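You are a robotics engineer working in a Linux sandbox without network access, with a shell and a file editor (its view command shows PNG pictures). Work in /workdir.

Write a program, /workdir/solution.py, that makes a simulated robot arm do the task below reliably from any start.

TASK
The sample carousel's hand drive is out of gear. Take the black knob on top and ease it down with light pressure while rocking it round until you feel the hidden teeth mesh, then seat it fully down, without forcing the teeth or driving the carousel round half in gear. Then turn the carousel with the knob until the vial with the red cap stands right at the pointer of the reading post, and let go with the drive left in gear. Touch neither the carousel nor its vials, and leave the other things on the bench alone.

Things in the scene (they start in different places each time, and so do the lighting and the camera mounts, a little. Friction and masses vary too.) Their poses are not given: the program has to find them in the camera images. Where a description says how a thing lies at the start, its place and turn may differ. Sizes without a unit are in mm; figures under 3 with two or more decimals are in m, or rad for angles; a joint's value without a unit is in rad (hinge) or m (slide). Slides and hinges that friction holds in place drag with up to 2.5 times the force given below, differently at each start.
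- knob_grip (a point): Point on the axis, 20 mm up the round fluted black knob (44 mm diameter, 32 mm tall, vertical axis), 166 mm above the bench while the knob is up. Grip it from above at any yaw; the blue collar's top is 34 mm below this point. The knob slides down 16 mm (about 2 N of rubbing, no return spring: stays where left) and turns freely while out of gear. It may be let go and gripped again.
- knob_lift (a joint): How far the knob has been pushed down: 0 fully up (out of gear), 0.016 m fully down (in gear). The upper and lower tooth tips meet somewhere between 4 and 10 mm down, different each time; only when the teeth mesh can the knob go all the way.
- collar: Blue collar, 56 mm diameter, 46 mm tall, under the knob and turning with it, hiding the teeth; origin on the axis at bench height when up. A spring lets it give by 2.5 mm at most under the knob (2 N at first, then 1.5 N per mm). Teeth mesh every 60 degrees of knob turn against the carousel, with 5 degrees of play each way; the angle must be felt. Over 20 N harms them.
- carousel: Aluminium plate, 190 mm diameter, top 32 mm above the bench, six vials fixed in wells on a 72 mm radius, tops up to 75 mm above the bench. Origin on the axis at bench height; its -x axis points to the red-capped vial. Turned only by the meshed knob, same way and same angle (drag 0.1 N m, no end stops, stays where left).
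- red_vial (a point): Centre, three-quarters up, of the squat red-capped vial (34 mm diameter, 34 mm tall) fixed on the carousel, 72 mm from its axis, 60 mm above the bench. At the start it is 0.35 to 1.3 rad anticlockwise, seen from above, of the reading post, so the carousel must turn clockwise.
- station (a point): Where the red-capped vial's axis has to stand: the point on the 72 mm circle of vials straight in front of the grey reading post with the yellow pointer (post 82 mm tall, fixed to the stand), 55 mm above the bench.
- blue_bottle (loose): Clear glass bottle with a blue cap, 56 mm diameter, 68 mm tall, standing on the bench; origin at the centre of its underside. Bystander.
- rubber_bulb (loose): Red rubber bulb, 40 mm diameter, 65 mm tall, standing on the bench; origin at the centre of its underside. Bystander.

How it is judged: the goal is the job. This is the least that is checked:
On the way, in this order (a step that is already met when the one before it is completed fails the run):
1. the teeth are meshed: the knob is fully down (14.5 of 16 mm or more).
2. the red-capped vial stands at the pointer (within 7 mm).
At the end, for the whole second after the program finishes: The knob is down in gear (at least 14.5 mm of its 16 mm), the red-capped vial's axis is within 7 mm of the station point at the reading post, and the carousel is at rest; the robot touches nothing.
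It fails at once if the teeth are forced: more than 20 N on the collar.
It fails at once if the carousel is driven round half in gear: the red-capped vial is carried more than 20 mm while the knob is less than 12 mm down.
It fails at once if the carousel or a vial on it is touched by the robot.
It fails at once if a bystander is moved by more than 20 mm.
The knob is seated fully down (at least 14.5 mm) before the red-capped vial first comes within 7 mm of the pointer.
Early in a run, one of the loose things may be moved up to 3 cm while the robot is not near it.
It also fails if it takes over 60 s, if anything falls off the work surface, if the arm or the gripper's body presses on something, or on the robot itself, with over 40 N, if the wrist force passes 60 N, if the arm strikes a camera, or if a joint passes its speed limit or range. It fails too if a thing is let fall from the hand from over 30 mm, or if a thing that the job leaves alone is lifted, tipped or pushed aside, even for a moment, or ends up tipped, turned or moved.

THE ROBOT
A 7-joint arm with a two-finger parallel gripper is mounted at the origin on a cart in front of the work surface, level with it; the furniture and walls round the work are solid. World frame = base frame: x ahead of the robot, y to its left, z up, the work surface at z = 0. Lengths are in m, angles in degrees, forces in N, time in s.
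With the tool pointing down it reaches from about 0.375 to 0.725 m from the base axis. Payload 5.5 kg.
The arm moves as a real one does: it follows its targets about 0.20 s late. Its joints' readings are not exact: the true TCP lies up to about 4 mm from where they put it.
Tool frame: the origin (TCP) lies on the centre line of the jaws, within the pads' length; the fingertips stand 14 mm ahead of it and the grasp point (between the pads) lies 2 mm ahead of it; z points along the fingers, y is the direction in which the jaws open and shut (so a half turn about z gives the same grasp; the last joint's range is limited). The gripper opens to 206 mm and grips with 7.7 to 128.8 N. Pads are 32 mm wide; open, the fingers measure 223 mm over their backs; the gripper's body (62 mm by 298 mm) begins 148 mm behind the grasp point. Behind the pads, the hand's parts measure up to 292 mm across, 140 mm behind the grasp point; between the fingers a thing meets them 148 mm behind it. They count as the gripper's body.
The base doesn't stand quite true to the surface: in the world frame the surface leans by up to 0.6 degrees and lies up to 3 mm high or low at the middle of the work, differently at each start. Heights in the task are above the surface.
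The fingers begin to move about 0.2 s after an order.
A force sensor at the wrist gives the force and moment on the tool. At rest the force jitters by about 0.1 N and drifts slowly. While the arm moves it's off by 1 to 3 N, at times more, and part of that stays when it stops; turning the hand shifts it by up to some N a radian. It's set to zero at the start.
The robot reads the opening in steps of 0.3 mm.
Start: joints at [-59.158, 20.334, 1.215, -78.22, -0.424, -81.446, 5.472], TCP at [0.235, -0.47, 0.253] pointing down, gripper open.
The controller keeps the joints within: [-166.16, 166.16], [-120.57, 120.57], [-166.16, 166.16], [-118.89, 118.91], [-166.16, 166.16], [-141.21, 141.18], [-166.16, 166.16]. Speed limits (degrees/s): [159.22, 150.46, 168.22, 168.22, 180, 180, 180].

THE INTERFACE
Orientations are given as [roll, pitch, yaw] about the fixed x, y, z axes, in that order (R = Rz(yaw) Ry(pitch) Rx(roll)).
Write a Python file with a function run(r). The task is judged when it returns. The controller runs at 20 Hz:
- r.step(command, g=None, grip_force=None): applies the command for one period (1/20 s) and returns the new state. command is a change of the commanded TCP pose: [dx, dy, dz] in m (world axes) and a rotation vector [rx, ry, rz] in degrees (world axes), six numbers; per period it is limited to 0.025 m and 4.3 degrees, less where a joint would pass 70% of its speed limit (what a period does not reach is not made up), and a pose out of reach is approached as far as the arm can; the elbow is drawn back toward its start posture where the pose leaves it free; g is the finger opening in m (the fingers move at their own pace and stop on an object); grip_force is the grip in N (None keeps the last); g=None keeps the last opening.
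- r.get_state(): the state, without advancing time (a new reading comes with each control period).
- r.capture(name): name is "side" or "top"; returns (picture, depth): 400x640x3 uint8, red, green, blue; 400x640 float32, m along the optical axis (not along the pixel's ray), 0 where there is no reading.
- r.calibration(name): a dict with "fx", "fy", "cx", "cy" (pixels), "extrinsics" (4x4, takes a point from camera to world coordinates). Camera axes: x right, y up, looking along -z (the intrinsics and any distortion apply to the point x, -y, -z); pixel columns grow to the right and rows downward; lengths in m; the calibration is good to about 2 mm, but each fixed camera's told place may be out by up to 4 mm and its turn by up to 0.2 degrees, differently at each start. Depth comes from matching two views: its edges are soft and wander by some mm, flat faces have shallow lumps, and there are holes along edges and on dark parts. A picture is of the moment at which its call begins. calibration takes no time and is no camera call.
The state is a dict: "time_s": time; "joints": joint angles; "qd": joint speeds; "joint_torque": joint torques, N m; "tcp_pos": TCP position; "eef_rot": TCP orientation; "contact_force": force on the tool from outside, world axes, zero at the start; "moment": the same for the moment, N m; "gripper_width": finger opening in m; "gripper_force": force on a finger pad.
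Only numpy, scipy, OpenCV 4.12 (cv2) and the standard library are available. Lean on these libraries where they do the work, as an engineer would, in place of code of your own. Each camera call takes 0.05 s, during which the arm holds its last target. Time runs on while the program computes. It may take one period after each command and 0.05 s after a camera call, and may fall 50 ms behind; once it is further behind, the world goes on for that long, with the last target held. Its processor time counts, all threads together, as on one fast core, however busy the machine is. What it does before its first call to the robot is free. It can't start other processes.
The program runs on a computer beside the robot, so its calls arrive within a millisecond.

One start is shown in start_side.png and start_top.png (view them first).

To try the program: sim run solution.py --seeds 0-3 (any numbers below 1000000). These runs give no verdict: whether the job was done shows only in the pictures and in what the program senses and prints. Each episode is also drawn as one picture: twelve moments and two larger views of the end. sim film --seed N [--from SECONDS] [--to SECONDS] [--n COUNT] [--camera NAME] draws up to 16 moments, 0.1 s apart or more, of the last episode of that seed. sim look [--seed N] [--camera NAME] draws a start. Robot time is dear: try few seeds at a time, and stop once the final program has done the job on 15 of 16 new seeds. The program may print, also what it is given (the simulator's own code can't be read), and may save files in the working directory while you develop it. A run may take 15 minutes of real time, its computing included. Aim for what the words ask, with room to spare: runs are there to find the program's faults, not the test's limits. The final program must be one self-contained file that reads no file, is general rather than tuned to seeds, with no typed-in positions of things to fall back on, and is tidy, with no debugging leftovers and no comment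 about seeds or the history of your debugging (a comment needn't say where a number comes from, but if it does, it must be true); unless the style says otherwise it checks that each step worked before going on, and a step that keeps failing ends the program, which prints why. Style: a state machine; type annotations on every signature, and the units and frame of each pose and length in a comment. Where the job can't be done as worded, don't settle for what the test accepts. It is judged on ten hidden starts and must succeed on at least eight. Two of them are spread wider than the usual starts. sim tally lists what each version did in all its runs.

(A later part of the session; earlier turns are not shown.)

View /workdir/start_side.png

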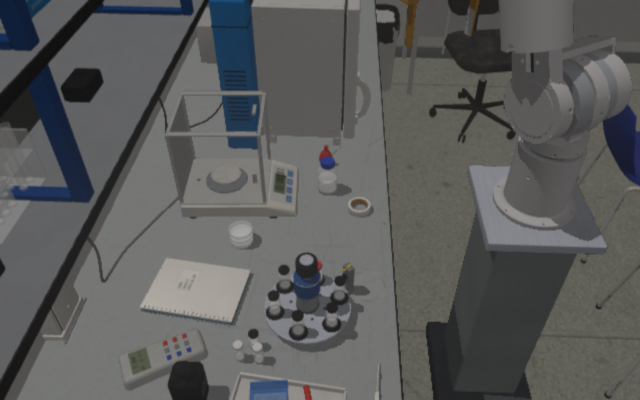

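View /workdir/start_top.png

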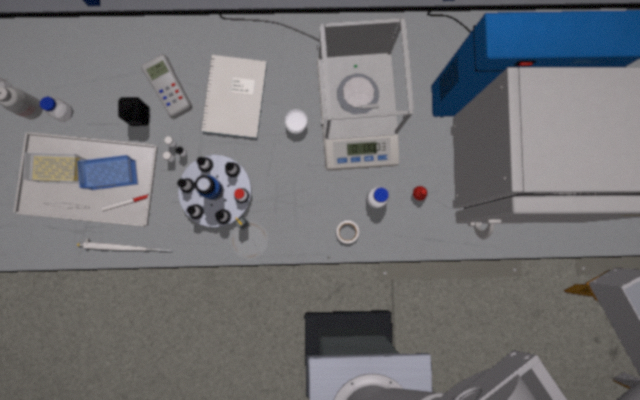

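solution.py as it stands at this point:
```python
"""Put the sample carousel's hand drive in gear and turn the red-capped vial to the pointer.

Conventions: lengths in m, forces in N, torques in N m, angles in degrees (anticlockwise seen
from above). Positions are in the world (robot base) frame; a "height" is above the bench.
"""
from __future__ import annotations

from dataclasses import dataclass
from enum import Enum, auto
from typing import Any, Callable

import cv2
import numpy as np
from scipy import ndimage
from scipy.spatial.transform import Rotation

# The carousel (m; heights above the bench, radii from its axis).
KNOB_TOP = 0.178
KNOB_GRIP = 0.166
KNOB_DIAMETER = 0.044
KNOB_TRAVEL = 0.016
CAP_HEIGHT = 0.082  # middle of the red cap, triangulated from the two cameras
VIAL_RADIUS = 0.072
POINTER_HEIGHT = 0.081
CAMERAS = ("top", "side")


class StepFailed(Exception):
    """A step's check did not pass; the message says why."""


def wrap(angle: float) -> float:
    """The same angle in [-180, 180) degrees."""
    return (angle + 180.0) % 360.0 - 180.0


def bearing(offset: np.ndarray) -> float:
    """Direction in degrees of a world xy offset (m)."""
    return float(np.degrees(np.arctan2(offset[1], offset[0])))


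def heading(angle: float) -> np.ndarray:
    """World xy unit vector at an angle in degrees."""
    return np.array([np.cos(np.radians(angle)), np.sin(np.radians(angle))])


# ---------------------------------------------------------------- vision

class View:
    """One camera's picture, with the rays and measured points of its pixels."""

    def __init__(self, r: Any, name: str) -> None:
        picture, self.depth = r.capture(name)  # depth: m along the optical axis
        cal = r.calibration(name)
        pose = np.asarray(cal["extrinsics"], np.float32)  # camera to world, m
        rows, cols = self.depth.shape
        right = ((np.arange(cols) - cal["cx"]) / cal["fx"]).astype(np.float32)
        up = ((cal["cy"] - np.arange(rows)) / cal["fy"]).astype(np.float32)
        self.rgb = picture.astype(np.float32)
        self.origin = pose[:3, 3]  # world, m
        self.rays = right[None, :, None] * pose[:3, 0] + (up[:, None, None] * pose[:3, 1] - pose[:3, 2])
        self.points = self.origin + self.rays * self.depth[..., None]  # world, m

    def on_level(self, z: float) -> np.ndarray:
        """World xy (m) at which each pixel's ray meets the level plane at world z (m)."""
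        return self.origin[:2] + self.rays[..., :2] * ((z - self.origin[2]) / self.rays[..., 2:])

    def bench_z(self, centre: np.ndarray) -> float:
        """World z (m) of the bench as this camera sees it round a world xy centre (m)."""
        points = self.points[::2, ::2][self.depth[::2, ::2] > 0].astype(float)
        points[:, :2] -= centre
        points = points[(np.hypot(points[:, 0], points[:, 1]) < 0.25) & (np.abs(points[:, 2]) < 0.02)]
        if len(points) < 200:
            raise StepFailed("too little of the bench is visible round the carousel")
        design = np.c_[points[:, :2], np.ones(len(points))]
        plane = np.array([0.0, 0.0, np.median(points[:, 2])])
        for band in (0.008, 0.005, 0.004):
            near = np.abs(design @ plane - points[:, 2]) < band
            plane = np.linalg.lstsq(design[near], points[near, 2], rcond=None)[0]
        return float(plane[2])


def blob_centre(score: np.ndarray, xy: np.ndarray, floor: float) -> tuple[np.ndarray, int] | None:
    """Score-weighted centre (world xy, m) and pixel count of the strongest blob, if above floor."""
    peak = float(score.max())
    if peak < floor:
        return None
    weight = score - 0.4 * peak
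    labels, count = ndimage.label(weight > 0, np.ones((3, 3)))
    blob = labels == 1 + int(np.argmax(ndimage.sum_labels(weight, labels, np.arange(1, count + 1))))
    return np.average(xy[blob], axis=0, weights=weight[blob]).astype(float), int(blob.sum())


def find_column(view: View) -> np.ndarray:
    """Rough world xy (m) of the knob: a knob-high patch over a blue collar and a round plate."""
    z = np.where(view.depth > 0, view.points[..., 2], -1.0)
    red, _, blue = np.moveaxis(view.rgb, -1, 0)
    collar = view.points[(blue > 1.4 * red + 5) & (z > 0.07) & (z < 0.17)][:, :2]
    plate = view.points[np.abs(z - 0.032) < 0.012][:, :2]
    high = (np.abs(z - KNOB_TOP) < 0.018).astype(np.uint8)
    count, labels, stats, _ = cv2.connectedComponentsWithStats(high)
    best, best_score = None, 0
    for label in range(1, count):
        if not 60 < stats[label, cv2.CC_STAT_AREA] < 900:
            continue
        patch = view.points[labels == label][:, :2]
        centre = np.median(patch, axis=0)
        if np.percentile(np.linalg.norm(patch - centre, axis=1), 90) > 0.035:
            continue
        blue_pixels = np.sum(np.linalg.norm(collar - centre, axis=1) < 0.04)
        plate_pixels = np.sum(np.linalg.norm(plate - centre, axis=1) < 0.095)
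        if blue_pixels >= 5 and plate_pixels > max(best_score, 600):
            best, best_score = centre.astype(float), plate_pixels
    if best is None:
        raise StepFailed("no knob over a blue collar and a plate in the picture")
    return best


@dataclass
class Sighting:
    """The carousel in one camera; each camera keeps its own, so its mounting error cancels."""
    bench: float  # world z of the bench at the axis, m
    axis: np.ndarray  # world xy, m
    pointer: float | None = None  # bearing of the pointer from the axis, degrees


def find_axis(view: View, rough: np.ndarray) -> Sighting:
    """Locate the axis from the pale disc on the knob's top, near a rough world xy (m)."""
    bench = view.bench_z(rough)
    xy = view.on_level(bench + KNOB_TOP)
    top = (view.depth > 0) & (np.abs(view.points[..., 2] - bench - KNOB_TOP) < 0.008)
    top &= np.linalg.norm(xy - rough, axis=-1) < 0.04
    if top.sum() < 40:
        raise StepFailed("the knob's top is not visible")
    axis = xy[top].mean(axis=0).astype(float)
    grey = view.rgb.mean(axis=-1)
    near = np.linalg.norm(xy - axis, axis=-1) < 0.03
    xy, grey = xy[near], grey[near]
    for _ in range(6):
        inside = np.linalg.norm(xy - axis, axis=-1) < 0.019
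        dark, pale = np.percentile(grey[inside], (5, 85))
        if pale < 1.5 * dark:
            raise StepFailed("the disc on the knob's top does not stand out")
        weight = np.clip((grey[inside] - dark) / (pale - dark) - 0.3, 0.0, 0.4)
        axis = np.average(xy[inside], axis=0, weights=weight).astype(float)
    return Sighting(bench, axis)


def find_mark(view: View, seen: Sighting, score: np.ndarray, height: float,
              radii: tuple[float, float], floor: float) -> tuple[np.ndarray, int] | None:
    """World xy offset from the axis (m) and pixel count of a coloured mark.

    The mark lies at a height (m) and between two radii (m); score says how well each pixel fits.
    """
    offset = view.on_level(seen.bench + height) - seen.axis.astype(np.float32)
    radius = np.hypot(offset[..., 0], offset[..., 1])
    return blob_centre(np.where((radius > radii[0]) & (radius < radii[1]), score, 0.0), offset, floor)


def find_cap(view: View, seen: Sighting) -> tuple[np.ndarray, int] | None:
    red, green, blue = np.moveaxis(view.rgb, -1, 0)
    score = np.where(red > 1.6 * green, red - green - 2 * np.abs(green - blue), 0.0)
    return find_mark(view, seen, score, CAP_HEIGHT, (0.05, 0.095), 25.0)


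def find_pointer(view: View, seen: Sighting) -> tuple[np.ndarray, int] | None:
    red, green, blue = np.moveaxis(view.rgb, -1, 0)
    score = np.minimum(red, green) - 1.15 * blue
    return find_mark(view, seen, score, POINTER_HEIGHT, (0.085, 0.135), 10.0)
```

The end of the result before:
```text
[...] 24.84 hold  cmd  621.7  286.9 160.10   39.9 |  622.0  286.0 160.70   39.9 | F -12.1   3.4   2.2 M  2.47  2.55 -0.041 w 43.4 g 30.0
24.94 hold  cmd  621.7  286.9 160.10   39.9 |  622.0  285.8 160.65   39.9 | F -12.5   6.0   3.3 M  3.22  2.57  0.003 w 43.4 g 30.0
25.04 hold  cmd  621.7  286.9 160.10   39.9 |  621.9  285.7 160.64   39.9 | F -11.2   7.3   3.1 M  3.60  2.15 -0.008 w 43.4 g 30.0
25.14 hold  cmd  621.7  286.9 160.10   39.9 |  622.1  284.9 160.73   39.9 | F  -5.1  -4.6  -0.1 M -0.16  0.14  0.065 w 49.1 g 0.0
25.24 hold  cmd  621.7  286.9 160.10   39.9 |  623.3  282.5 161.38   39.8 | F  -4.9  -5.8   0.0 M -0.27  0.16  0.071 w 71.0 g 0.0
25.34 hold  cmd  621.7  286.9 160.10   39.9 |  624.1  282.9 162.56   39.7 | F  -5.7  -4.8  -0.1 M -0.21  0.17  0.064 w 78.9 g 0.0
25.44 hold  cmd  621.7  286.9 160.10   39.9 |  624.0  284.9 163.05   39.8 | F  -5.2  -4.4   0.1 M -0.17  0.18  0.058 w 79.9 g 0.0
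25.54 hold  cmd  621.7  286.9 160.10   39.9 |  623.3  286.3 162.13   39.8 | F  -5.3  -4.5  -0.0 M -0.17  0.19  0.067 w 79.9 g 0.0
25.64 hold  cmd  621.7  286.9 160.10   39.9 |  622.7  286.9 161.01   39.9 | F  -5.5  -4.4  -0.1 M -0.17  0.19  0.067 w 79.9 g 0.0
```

```bash
cd /workdir; python - <<'E'
import pickle,glob,numpy as np
np.set_printoptions(precision=3,suppress=True,linewidth=200)
s0,L,_=pickle.load(open(sorted(glob.glob('data/l_*.pkl'))[-1],'rb'))
for a,b in((11.6,13.0),(24.2,26)):
  ref=None
  for t,c,s in L:
    if a<s['time_s']<b:
        if ref is None:ref=s['joints']
        print('%.2f'%s['time_s'],s['joints']-ref,np.round(s['joint_torque'],1))
E
```

View /workdir/pics/film_7_0.png

```text
11.64 [0. 0. 0. 0. 0. 0. 0.] [ 15.8 -68.3 -20.   38.1   2.9  -4.9   0.6]
11.69 [ 0.175  0.11  -0.417  0.142  0.289 -0.03   3.071] [ 15.5 -68.7 -19.7  37.9   2.8  -4.9   0.6]
11.74 [ 0.331  0.209 -0.788  0.268  0.547 -0.058  5.964] [ 15.3 -69.2 -19.3  37.9   2.8  -4.8   0.6]
11.79 [ 0.466  0.297 -1.112  0.378  0.771 -0.081  8.656] [ 15.1 -69.6 -19.   37.7   2.8  -4.8   0.5]
11.84 [ 0.58   0.37  -1.385  0.47   0.961 -0.102 11.126] [ 14.9 -70.  -18.7  37.6   2.7  -4.8   0.5]
11.89 [ 0.67   0.43  -1.604  0.544  1.113 -0.119 13.355] [ 14.7 -70.4 -18.4  37.6   2.6  -4.8   0.5]
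11.94 [ 0.737  0.474 -1.767  0.599  1.227 -0.131 15.328] [ 14.6 -70.6 -18.1  37.5   2.6  -4.8   0.5]
11.99 [ 0.782  0.504 -1.874  0.635  1.3   -0.139 17.028] [ 14.3 -70.9 -17.8  37.4   2.6  -4.9   0.5]
12.04 [ 0.801  0.517 -1.922  0.65   1.332 -0.143 18.443] [ 14.2 -71.1 -17.5  37.3   2.5  -4.8   0.4]
12.09 [ 0.802  0.518 -1.925  0.651  1.333 -0.143 19.563] [ 11.  -74.2 -13.4  36.2   1.7  -4.7   0.5]
12.14 [ 0.803  0.518 -1.925  0.652  1.333 -0.143 20.396] [  4.2 -81.4  -3.4  33.3  -0.5  -4.5   0.5]
12.19 [ 0.803  0.517 -1.924  0.652  1.333 -0.144 20.989] [ -4.6 -90.9  10.1  29.4  -3.8  -4.2   0.5]
12.24 [ 0.802  0.518 -1.866  0.652  1.333 -0.143 21.398] [ -14.6 -102.    15.9   24.5   -8.    -3.8    0.5]
12.29 [ 0.8    0.518 -1.687  0.652  1.248 -0.143 21.684] [ -23.4 -114.6   13.7   18.9   -8.5   -3.4    0.5]
12.34 [ 0.765  0.517 -1.416  0.641  1.052 -0.143 21.89 ] [ -25.6 -128.6    8.6   14.9   -7.5   -2.8    0.5]
12.39 [ 0.686  0.515 -1.115  0.581  0.848 -0.143 22.046] [ -24.6 -140.7    4.8   14.9   -7.2   -2.1    0.5]
12.44 [ 0.573  0.482 -0.832  0.469  0.67  -0.143 22.17 ] [ -22.6 -143.4    3.1   17.2   -7.4   -1.5    0.5]
12.49 [ 0.44   0.412 -0.586  0.332  0.505 -0.143 22.273] [ -20.4 -141.1    3.5   19.5   -7.5   -0.8    0.5]
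12.54 [ 0.301  0.314 -0.376  0.199  0.343 -0.143 22.364] [ -18.6 -136.8    4.8   20.9   -7.4   -0.     0.5]
12.59 [ 0.165  0.204 -0.185  0.089  0.186 -0.143 22.446] [ -17.3 -132.7    6.2   21.    -7.2    0.9    0.4]
12.64 [ 0.04   0.097 -0.002  0.005  0.036 -0.143 22.523] [ -16.7 -129.9    7.    20.4   -7.2    1.8    0.5]
12.69 [-0.072  0.002  0.182 -0.06  -0.105 -0.143 22.596] [ -16.6 -128.5    7.2   19.4   -7.2    2.8    0.5]
12.74 [-0.171 -0.079  0.369 -0.118 -0.24  -0.143 22.665] [ -16.9 -128.4    7.    18.8   -7.2    3.8    0.5]
12.79 [-0.259 -0.144  0.555 -0.177 -0.37  -0.143 22.733] [ -17.4 -129.1    6.8   18.6   -7.3    4.9    0.5]
12.84 [-0.338 -0.199  0.74  -0.239 -0.496 -0.138 22.799] [ -17.8 -130.     6.6   18.7   -7.3    5.5    0.5]
12.89 [-0.412 -0.245  0.918 -0.305 -0.619 -0.084 22.863] [ -18.2 -130.9    6.5   19.    -7.3    4.8    0.5]
12.94 [-0.481 -0.288  1.091 -0.37  -0.739 -0.029 22.926] [ -18.5 -131.6    6.5   19.2   -7.2    4.8    0.5]
12.99 [-0.551 -0.329  1.257 -0.437 -0.862 -0.    22.988] [ -18.6 -131.9    6.8   19.5   -6.9    5.3    0.5]
24.24 [0. 0. 0. 0. 0. 0. 0.] [ -21.3 -127.6    8.    19.    -9.5    6.    -0.7]
24.29 [-0.011 -0.003  0.021 -0.006 -0.013  0.001 -0.592] [ -21.3 -127.8    8.    19.    -9.6    5.9   -0.7]
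24.34 [-0.021 -0.007  0.041 -0.014 -0.026  0.    -1.186] [ -21.3 -127.6    8.    19.    -9.5    6.    -0.7]
24.39 [-0.031 -0.01   0.06  -0.02  -0.038 -0.    -1.798] [ -21.3 -127.4    8.2   18.9   -9.5    6.2   -0.7]
24.44 [-0.041 -0.013  0.08  -0.027 -0.05   0.001 -2.407] [ -21.1 -127.2    8.1   18.8   -9.4    6.3   -0.7]
24.49 [-0.05  -0.015  0.096 -0.033 -0.06   0.006 -2.97 ] [ -19.8 -126.3    6.8   19.2   -9.2    6.    -0.6]
24.54 [-0.051 -0.015  0.097 -0.036 -0.06   0.015 -3.398] [ -17.2 -124.5    4.    20.    -8.6    6.2   -0.6]
24.59 [-0.05  -0.015  0.097 -0.036 -0.06   0.016 -3.697] [ -13.4 -122.2   -0.6   21.3   -7.7    6.2   -0.6]
24.64 [-0.05  -0.015  0.097 -0.036 -0.061  0.015 -3.904] [  -9.4 -119.7   -6.    22.9   -6.6    6.1   -0.6]
24.69 [-0.051 -0.015  0.097 -0.036 -0.06   0.015 -4.049] [  -5.4 -117.2  -11.7   24.5   -5.2    6.1   -0.6]
24.74 [-0.051 -0.015  0.097 -0.036 -0.06   0.015 -4.152] [  -1.3 -114.6  -17.7   26.2   -3.9    6.    -0.6]
24.79 [-0.05  -0.015  0.092 -0.036 -0.06   0.016 -4.23 ] [   2.5 -112.   -21.9   28.    -2.5    6.    -0.6]
24.84 [-0.048 -0.015  0.059 -0.036 -0.054  0.017 -4.291] [   6.5 -109.5  -23.7   29.7   -1.2    6.    -0.6]
24.89 [-0.048 -0.015  0.009 -0.035 -0.     0.029 -4.341] [  10.3 -106.9  -25.2   31.4   -2.3    5.3   -0.6]
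24.94 [-0.046 -0.015 -0.059 -0.035  0.076  0.052 -4.389] [  12.5 -104.4  -25.3   33.    -2.8    4.9   -0.6]
24.99 [-0.027 -0.015 -0.137 -0.034  0.147  0.07  -4.43 ] [  11.4 -102.   -25.3   34.7   -3.1    4.5   -0.6]
25.04 [ 0.007 -0.015 -0.219 -0.034  0.204  0.087 -4.465] [ 10.3 -99.6 -25.3  36.3  -3.1   4.1  -0.6]
25.09 [ 0.049 -0.015 -0.301 -0.033  0.254  0.104 -4.495] [  9.4 -97.2 -25.3  37.9  -3.    3.8  -0.6]
25.14 [ 0.08  -0.014 -0.407 -0.032  0.254  0.112 -4.543] [ 13.6 -94.8 -20.9  38.9  -1.3   3.7  -0.5]
25.19 [ 0.097 -0.014 -0.551 -0.017  0.254  0.111 -4.576] [ 20.6 -87.4 -19.   41.4   1.5   3.2  -0.5]
25.24 [ 0.133 -0.015 -0.719  0.033  0.258  0.112 -4.606] [ 22.9 -78.6 -16.8  41.4   4.1   2.8  -0.5]
25.29 [ 0.199 -0.015 -0.889  0.118  0.34   0.111 -4.636] [ 22.4 -69.3 -14.9  39.8   3.6   2.3  -0.5]
25.34 [ 0.29  -0.015 -1.036  0.22   0.472  0.111 -4.665] [ 20.5 -59.7 -14.5  38.1   2.9   1.7  -0.5]
25.39 [ 0.394 -0.005 -1.154  0.316  0.586  0.111 -4.693] [ 18.4 -56.2 -15.1  36.7   2.8   1.3  -0.5]
25.44 [ 0.5    0.031 -1.25   0.393  0.675  0.111 -4.721] [ 16.7 -57.6 -16.1  36.4   2.9   0.8  -0.5]
25.49 [ 0.597  0.086 -1.332  0.445  0.751  0.111 -4.749] [ 15.7 -60.8 -16.9  36.8   2.9   0.2  -0.5]
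25.54 [ 0.682  0.152 -1.41   0.48   0.821  0.112 -4.775] [ 15.4 -64.  -17.3  37.6   2.8  -0.2  -0.5]
25.59 [ 0.752  0.214 -1.488  0.503  0.885  0.112 -4.802] [ 15.6 -66.2 -17.4  38.4   2.8  -0.8  -0.5]
25.64 [ 0.809  0.267 -1.565  0.524  0.943  0.111 -4.827] [ 15.9 -67.2 -17.2  38.9   2.8  -1.4  -0.6]
25.69 [ 0.854  0.309 -1.642  0.549  0.995  0.111 -4.852] [ 16.4 -67.3 -17.2  39.    2.9  -1.9  -0.5]
```

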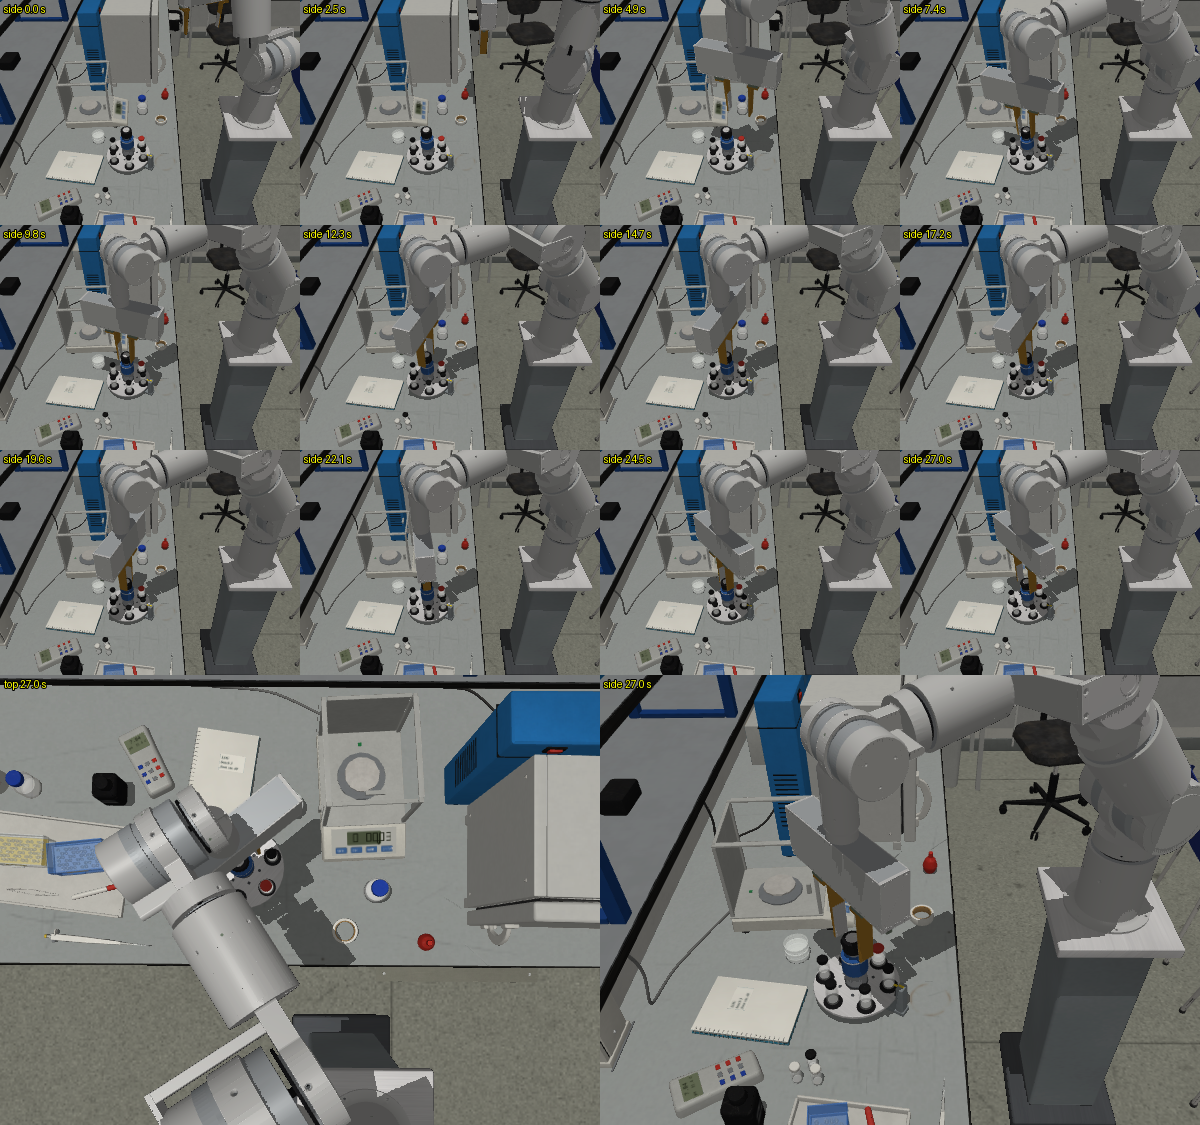

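```bash
cd /workdir; cat > task_part.py <<'E'


# ---------------------------------------------------------------- the job

TRANSIT_RADIUS = 0.40  # m from the base axis: tucked in, clear of what stands on the bench
TRANSIT_Z = 0.32  # world z of the TCP while swinging, m
HOVER_HEIGHT = 0.225  # TCP height with the fingertips clear above the knob, m
GRIP_HEIGHT = KNOB_GRIP + 0.004  # TCP height when gripping the raised knob, m
OPENING = 0.075  # m
LIGHT_GRIP, FIRM_GRIP = 8.0, 40.0  # N
SENSOR_LEVER = 0.30  # wrist sensor to pads, m
SLIDE_STEP = 0.00015  # m per period
ROCK_STEP = 0.6  # degrees per period
# Pushes on the knob, in N over its own rubbing.
PUSH_FREE = 1.4  # less than the collar spring's preload: nothing bears on the teeth
PUSH_BLOCKED = 2.4
PUSH_ROCKING = 3.3
PUSH_SEATED = 5.5
PUSH_LIMIT = 16.0
SEATED_DEPTH = 0.015  # m
AIM_TOLERANCE = 1.0  # degrees of the carousel
ACCEPT_TOLERANCE = 3.0  # degrees, just under 4 mm at the vial
PLAY = 10.0  # degrees, flank to flank
LAST_REGRIP_TIME = 42.0  # s


class State(Enum):
    SURVEY = auto()
    APPROACH = auto()
    CENTRE = auto()
    TAKE = auto()
    PRESS = auto()
    ROCK = auto()
    SEAT = auto()
    TURN = auto()
    RELEASE = auto()
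    VERIFY = auto()
    REGRIP = auto()
    DONE = auto()


class Job:
    """One method per state; each checks its own result and returns the next state."""

    def __init__(self, r: Any) -> None:
        self.r = r
        self.arm = Arm(r)
        self.seen: dict[str, Sighting] = {}
        self.axis = np.zeros(2)  # world xy of the knob's axis, m
        self.bench = 0.0  # world z of the bench at the axis, m
        self.pointer = 0.0  # bearing of the pointer from the axis, degrees
        self.to_go = 0.0  # clockwise turn that the carousel still needs, degrees
        self.slack = PLAY / 2  # clockwise knob turn before the teeth drive, degrees
        self.zero = np.zeros(6)  # wrench with the fingers free, world, N and N m
        self.top_z = 0.0  # world z of the TCP holding the knob fully up, m
        self.rubbing = 0.0  # force that slides the knob down, N
        self.tip_depth: float | None = None  # knob depth at which the tooth tips met, m
        self.rock_steps = 0  # periods spent rocking
        self.holding = False

    # -- senses and reflexes

    @property
    def depth(self) -> float:
        """How far the held knob is pushed down, m."""
        return self.top_z - float(self.arm.position[2])

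    @property
    def push(self) -> float:
        """Downward push on the knob over its rubbing, N."""
        return float(self.arm.wrench[2] - self.zero[2]) - self.rubbing

    @property
    def side_force(self) -> np.ndarray:
        """World xy force on the pads (N), from the moments: they drift less than the forces."""
        moment = (self.arm.wrench - self.zero)[3:]
        return np.array([-moment[1], moment[0]]) / SENSOR_LEVER

    def comply(self, rise: float = 0.0, turn: float = 0.0) -> None:
        """One period of rise (world z, m) and turn (degrees), giving way to side forces."""
        force = self.side_force
        sideways = 1e-5 * (force - np.clip(force, -1.5, 1.5))
        self.arm.step([*np.clip(sideways, -2e-4, 2e-4), rise], turn)
        if self.push > PUSH_LIMIT:
            raise StepFailed(f"the knob pushes back with {self.push:.0f} N")
        if self.arm.state["gripper_width"] < KNOB_DIAMETER - 0.006:
            raise StepFailed("the knob is no longer between the fingers")

    def lean(self, push: float, turn: float = 0.0) -> None:
        """One period of holding a push (N) on the knob while turning it (degrees)."""
        self.comply(float(np.clip(1.5e-5 * (self.push - push), -SLIDE_STEP, 2 * SLIDE_STEP)), turn)

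    def pinch(self) -> None:
        """Close lightly on the knob and shift along the jaws until both pads bear alike."""
        arm = self.arm
        self.zero = arm.hold(8)
        jaws = heading(arm.target_yaw + 90.0)
        arm.step(opening=KNOB_DIAMETER - 0.015, grip=LIGHT_GRIP)
        arm.hold(10)
        for _ in range(4):
            gap = arm.state["gripper_width"] - KNOB_DIAMETER
            if gap < 0.001:
                break
            arm.line(arm.target + np.r_[jaws * np.sign(self.side_force @ jaws) * gap / 2, 0.0], arm.target_yaw)
            arm.hold(6)
        for _ in range(10):
            self.comply()
        width = arm.state["gripper_width"]
        if abs(width - KNOB_DIAMETER) > 0.003:
            raise StepFailed(f"the fingers closed to {1e3 * width:.0f} mm, not on the knob")

    def grip(self) -> None:
        """Centre on the knob and hold it firmly."""
        self.pinch()
        self.arm.step(grip=FIRM_GRIP)
        self.holding = True
        for _ in range(5):
            self.comply()

    def let_go(self) -> None:
        self.arm.step(opening=OPENING)
        self.holding = False
        for _ in range(20):
            self.arm.step()
            if self.arm.state["gripper_width"] > OPENING - 0.01:
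                return
        raise StepFailed("the fingers did not open")

    def cap_error(self, name: str) -> float | None:
        """Clockwise turn (degrees) from the red cap to the pointer; None if the cap is hidden."""
        cap = find_cap(View(self.r, name), self.seen[name])
        return None if cap is None else wrap(cap - self.pointer)

    def gripping_yaw(self) -> float:
        """Hand yaw (degrees) from which the turn ends with the hand out of the side camera's way."""
        return self.to_go - 80.0

    def above_axis(self, height: float) -> np.ndarray:
        """World point (m) on the knob's axis at a height (m)."""
        return np.r_[self.axis, self.bench + height]

    # -- states

    def survey(self) -> State:
        """Find the axis, the pointer and the red cap while the arm is out of the way."""
        reason = ""
        for _ in range(4):
            try:
                self.measure_scene()
                return State.APPROACH
            except StepFailed as failure:
                reason = str(failure)
        raise StepFailed(reason)

    def measure_scene(self) -> None:
        views = {name: View(self.r, name) for name in CAMERAS}
        rough = find_column(views["top"])
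        self.seen = {name: find_axis(view, rough) for name, view in views.items()}
        if np.linalg.norm(self.seen["top"].axis - self.seen["side"].axis) > 0.025:
            raise StepFailed("the cameras disagree about the knob")
        self.axis = np.mean([seen.axis for seen in self.seen.values()], axis=0)
        self.bench = float(np.mean([seen.bench for seen in self.seen.values()]))
        pointer = find_pointer(views["top"], self.seen["top"])
        if pointer is None:
            pointer = find_pointer(views["side"], self.seen["side"])
        cap = find_cap(views["top"], self.seen["top"])
        if pointer is None or cap is None:
            raise StepFailed("the pointer or the red cap is not visible")
        self.pointer, self.to_go = pointer, wrap(cap - pointer)
        if not 5.0 < self.to_go < 110.0:
            raise StepFailed(f"the red cap is at an unlikely {self.to_go:.0f} degrees from the pointer")

    def approach(self) -> State:
        """Tuck in, swing round the base, reach out and lower the open fingers round the knob."""
        arm, yaw = self.arm, self.gripping_yaw() + 90.0
        arm.step(opening=OPENING)
        arm.line(np.r_[TRANSIT_RADIUS * heading(bearing(arm.target)), TRANSIT_Z], arm.target_yaw, 0.2)
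        arm.swing(bearing(self.axis), bearing(self.axis))
        self.lower_round_knob(yaw, GRIP_HEIGHT)
        return State.CENTRE

    def lower_round_knob(self, yaw: float, height: float) -> None:
        """Go over the knob at a yaw (degrees) and lower the TCP to a height (m), feeling for a bump."""
        arm, hover = self.arm, self.above_axis(HOVER_HEIGHT)
        arm.line(hover, yaw, 0.2)
        free = arm.hold(8)
        if np.linalg.norm(arm.position - hover) > 0.006:
            raise StepFailed("the arm cannot reach the knob")
        for s in 0.5 - 0.5 * np.cos(np.linspace(0.0, np.pi, 20)):
            arm.step(hover + s * (self.above_axis(height) - hover) - arm.target)
            if arm.wrench[2] - free[2] > 8.0:
                arm.line(hover, yaw)
                raise StepFailed("the fingers bumped into something on the way down")

    def centre(self) -> State:
        """Feel the axis across the final grip, which will itself only feel it along its jaws."""
        self.pinch()
        self.let_go()
        self.arm.line(self.arm.target, self.gripping_yaw())
        self.arm.hold(8)
        return State.TAKE

    def take(self) -> State:
        """Grip, find the knob's upper stop, and measure its rubbing short of the teeth."""
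        self.grip()
        for _ in range(60):
            if self.push < -7.0:
                break
            self.comply(SLIDE_STEP)
        else:
            raise StepFailed("the knob's upper stop was not felt")
        self.top_z = float(self.arm.position[2])
        pushes = []
        for _ in range(80):
            self.comply(-SLIDE_STEP)
            if self.depth > 0.001:
                pushes.append(self.push)
            if self.depth > 0.003 or self.push > 9.0:
                break
        if self.depth <= 0.003:
            raise StepFailed("the knob does not slide down")
        self.rubbing = float(np.median(pushes))
        return State.PRESS

    def press(self) -> State:
        """Ease the knob down until something holds it up."""
        for _ in range(200):
            self.comply(-SLIDE_STEP)
            if self.depth > SEATED_DEPTH:
                return State.SEAT
            if self.push > PUSH_BLOCKED:
                if self.tip_depth is None:
                    self.tip_depth = self.depth
                return State.ROCK
        raise StepFailed("the knob neither goes down nor pushes back")

    def rock(self) -> State:
        """Rock the knob round under a light push until it gives way.

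        It works round anticlockwise, so any drag takes the vial away from the pointer. Once the
        knob is deeper than the collar's give allows, the teeth are in mesh and it rocks in place.
        """
        while self.push > PUSH_FREE:
            if self.depth > SEATED_DEPTH:
                return State.SEAT
            if self.rock_steps * PERIOD > 18.0:
                raise StepFailed("the teeth did not mesh")
            in_mesh = self.depth > self.tip_depth + 0.003
            forward, back = (7, 7) if in_mesh else (22, 5)  # periods
            onward = self.rock_steps % (forward + back) < forward
            self.lean(PUSH_ROCKING, ROCK_STEP if onward else -ROCK_STEP)
            self.rock_steps += 1
        return State.PRESS

    def seat(self) -> State:
        """Press the knob on to its lower stop."""
        self.bottom_out()
        return State.TURN

    def bottom_out(self) -> None:
        for _ in range(80):
            if self.push > PUSH_SEATED - 1.5 and self.depth > SEATED_DEPTH:
                return
            if self.depth > KNOB_TRAVEL + 0.003:
                raise StepFailed("the fingers slipped down the knob")
            if self.push < PUSH_SEATED:
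                self.comply(-SLIDE_STEP / 2)
            else:
                self.lean(PUSH_SEATED)
        raise StepFailed(f"the knob stops {1e3 * self.depth:.1f} mm down, short of its seat")

    def turn(self) -> State:
        """Turn the carousel in strokes, looking at the cap between them; the first stops short."""
        for stroke in range(6):
            short = 3.0 if stroke == 0 and self.to_go > 10.0 else 0.0
            self.drive(self.to_go - short)
            error = self.cap_error("side")
            if error is not None:
                self.to_go = error
            if abs(self.to_go) < (AIM_TOLERANCE if self.to_go > 0 else 2 * AIM_TOLERANCE):
                return State.RELEASE
        raise StepFailed(f"the red cap stays {self.to_go:.1f} degrees from the pointer")

    def drive(self, angle: float) -> None:
        """Turn the carousel clockwise by an angle (degrees), allowing for the play of the teeth."""
        total = angle + (self.slack if angle > 0 else self.slack - PLAY)
        periods = 8 + int(abs(total) / 0.9)
        for share in np.diff(0.5 - 0.5 * np.cos(np.linspace(0.0, np.pi, periods + 1))):
            self.lean(PUSH_SEATED, -total * share)
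            if self.depth < 0.0135:
                raise StepFailed("the knob came up while turning")
        for _ in range(8):
            self.lean(PUSH_SEATED)
        self.to_go -= angle
        self.slack = 0.0 if angle > 0 else PLAY

    def release(self) -> State:
        """Let the arm settle, make sure of the seat, let go and clear the top camera's view."""
        arm = self.arm
        for _ in range(16):
            self.lean(PUSH_SEATED)
        self.bottom_out()
        self.axis = arm.position[:2]
        self.let_go()
        arm.line(self.above_axis(HOVER_HEIGHT), arm.target_yaw)
        arm.line(np.r_[TRANSIT_RADIUS * heading(bearing(self.axis) - 30.0), TRANSIT_Z], arm.target_yaw, 0.22)
        arm.hold(5)
        return State.VERIFY

    def verify(self) -> State:
        """Check from above that the vial stands at the pointer."""
        for name in CAMERAS * 2:
            error = self.cap_error(name)
            if error is not None:
                break
        else:
            raise StepFailed("the red cap is not visible for the final check")
        self.to_go = error
        if abs(error) < ACCEPT_TOLERANCE:
            print(f"In gear; the red cap is {1e3 * VIAL_RADIUS * np.radians(abs(error)):.1f} mm from the pointer.")
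            return State.DONE
        if self.arm.state["time_s"] > LAST_REGRIP_TIME:
            raise StepFailed(f"the red cap is {error:.1f} degrees off and there is no time to correct it")
        return State.REGRIP

    def regrip(self) -> State:
        """Take the seated knob again for a correction."""
        self.lower_round_knob(self.arm.target_yaw, GRIP_HEIGHT - KNOB_TRAVEL)
        self.grip()
        self.top_z = float(self.arm.position[2]) + KNOB_TRAVEL
        return State.SEAT

    def back_off(self) -> None:
        """After a failure, leave the knob where it is and lift the fingers clear."""
        arm = self.arm
        arm.step(opening=OPENING)
        arm.hold(12)
        if arm.target[2] < self.bench + HOVER_HEIGHT:
            arm.line(np.r_[arm.target[:2], self.bench + HOVER_HEIGHT], arm.target_yaw)
            arm.hold(6)


def run(r: Any) -> None:
    job = Job(r)
    steps: dict[State, Callable[[], State]] = {
        State.SURVEY: job.survey, State.APPROACH: job.approach, State.CENTRE: job.centre,
        State.TAKE: job.take, State.PRESS: job.press, State.ROCK: job.rock, State.SEAT: job.seat,
        State.TURN: job.turn, State.RELEASE: job.release, State.VERIFY: job.verify,
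        State.REGRIP: job.regrip,
    }
    state = State.SURVEY
    try:
        while state is not State.DONE:
            state = steps[state]()
    except StepFailed as failure:
        print(f"Stopped in {state.name}: {failure}.")
        job.back_off()
E
python - <<'E'
s=open('vision_part.py').read()
i=s.index('def find_mark')
s=s[:i]+'''def find_mark(view: View, seen: Sighting, score: np.ndarray, height: float,
              radii: tuple[float, float], floor: float) -> tuple[np.ndarray, int] | None:
    """World xy offset from the axis (m) and pixel count of a coloured mark.

    The mark lies at a height (m) and between two radii (m); score says how well each pixel fits.
    """
    offset = view.on_level(seen.bench + height) - seen.axis.astype(np.float32)
    radius = np.hypot(offset[..., 0], offset[..., 1])
    return blob_centre(np.where((radius > radii[0]) & (radius < radii[1]), score, 0.0), offset, floor)


def find_cap(view: View, seen: Sighting) -> float | None:
    """Bearing of the red cap from the axis (degrees), or None unless it is in full view."""
    red, green, blue = np.moveaxis(view.rgb, -1, 0)
    score = np.where(red > 1.6 * green, red - green - 2 * np.abs(green - blue), 0.0)
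    mark = find_mark(view, seen, score, CAP_HEIGHT, (0.05, 0.095), 20.0)
    if mark is None or mark[1] < 55 or abs(np.linalg.norm(mark[0]) - VIAL_RADIUS) > 0.006:
        return None
    return bearing(mark[0])


def find_pointer(view: View, seen: Sighting) -> float | None:
    """Bearing of the yellow pointer from the axis (degrees), or None if it is not visible."""
    red, green, blue = np.moveaxis(view.rgb, -1, 0)
    score = np.minimum(red, green) - 1.15 * blue
    mark = find_mark(view, seen, score, POINTER_HEIGHT, (0.085, 0.135), 10.0)
    return None if mark is None else bearing(mark[0])
'''
s=s.replace("    pointer: float | None = None  # bearing of the pointer from the axis, degrees\n","")
open('vision_part.py','w').write(s)
E
cat vision_part.py arm_part.py task_part.py > solution.py
cat > dbg.py <<'E'

def _wrapstate(n):
    f=getattr(Job,n)
    def g(self):
        self.r.tag=n[:5];t=self.arm.state['time_s'];o=f(self)
        if n not in('press','rock') or self.arm.state['time_s']-t>.3:
            print('%5.1f %-8s depth %.2f push %.1f rub %.1f togo %.1f yaw %.1f'%(self.arm.state['time_s'],n,self.depth*1e3,self.push,self.rubbing,self.to_go,self.arm.target_yaw), (np.round((self.arm.position[:2]-self.axis)*1e3,1),np.round(self.axis,3),round(self.pointer)) if n=='take' else '')
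        return o
    setattr(Job,n,g)
for _n in 'survey approach centre take press rock seat turn release verify regrip'.split(): _wrapstate(_n)
_ce=Job.cap_error
def _c(self,n):
    e=_ce(self,n);print('      look',n,e and round(e,1),'expected %.1f'%self.to_go);return e
Job.cap_error=_c
_v=Job.verify
def _vv(self):
    View(self.r,'side');return _v(self)
Job.verify=_vv
E
cat solution.py dbg.py logwrap.py > e.py; sim run e.py --seeds 1-2
```

```text
seed 1: ran (23.85 s, 0.1 s of it while the program computed)
  peaks (forces smoothed over 0.04 s; joint_speed as a share of its limit): {'wrist_N': 25.0, 'joint_speed': 0.4}
  printed:
      0.0 survey   depth -252.10 push 0.0 rub 0.0 togo 39.2 yaw -63.4 
      6.2 approach depth -175.17 push -0.5 rub 0.0 togo 39.2 yaw 49.2 
     10.2 centre   depth -167.72 push 0.3 rub 0.0 togo 39.2 yaw -40.8 
     14.1 take     depth 3.04 push 0.1 rub 3.6 togo 39.2 yaw -40.8 (array([0.9, 0.5]), array([0.528, 0.359]), -144)
     14.6 press    depth 5.30 push 2.7 rub 3.6 togo 39.2 yaw -40.8 
     16.6 rock     depth 6.32 push 0.5 rub 3.6 togo 39.2 yaw -22.2 
     20.1 press    depth 15.04 push 0.3 rub 3.6 togo 39.2 yaw -22.2 
     20.6 seat     depth 16.21 push 5.1 rub 3.6 togo 39.2 yaw -22.2 
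    Stopped in TURN: the knob pushes back with 17 N.
    data/l_1799217583389.pkl
seed 2: ran (25.28 s, 0.08 s of it while the program computed)
  peaks (forces smoothed over 0.04 s; joint_speed as a share of its limit): {'wrist_N': 33.59, 'joint_speed': 0.4}
  printed:
      0.0 survey   depth -252.10 push 0.0 rub 0.0 togo 55.6 yaw -63.4 
      6.0 approach depth -172.35 push -0.4 rub 0.0 togo 55.6 yaw 65.6 
     10.0 centre   depth -164.85 push 0.0 rub 0.0 togo 55.6 yaw -24.4 
     14.2 take     depth 3.07 push 0.0 rub 2.6 togo 55.6 yaw -24.4 (array([-1.7, -2.8]), array([0.619, 0.239]), 147)
     16.1 press    depth 9.08 push 3.2 rub 2.6 togo 55.6 yaw -24.4 
     17.7 rock     depth 9.40 push 1.3 rub 2.6 togo 55.6 yaw -10.6 
     19.7 rock     depth 10.32 push 0.2 rub 2.6 togo 55.6 yaw 4.4 
     22.4 press    depth 15.14 push 0.5 rub 2.6 togo 55.6 yaw 4.4 
    Stopped in SEAT: the knob pushes back with 28 N.
    data/l_1799217585557.pkl
seed 1 drawn, picture: /workdir/pics/film_9_1.png
seed 2 drawn, picture: /workdir/pics/film_9_2.png
2 run
```

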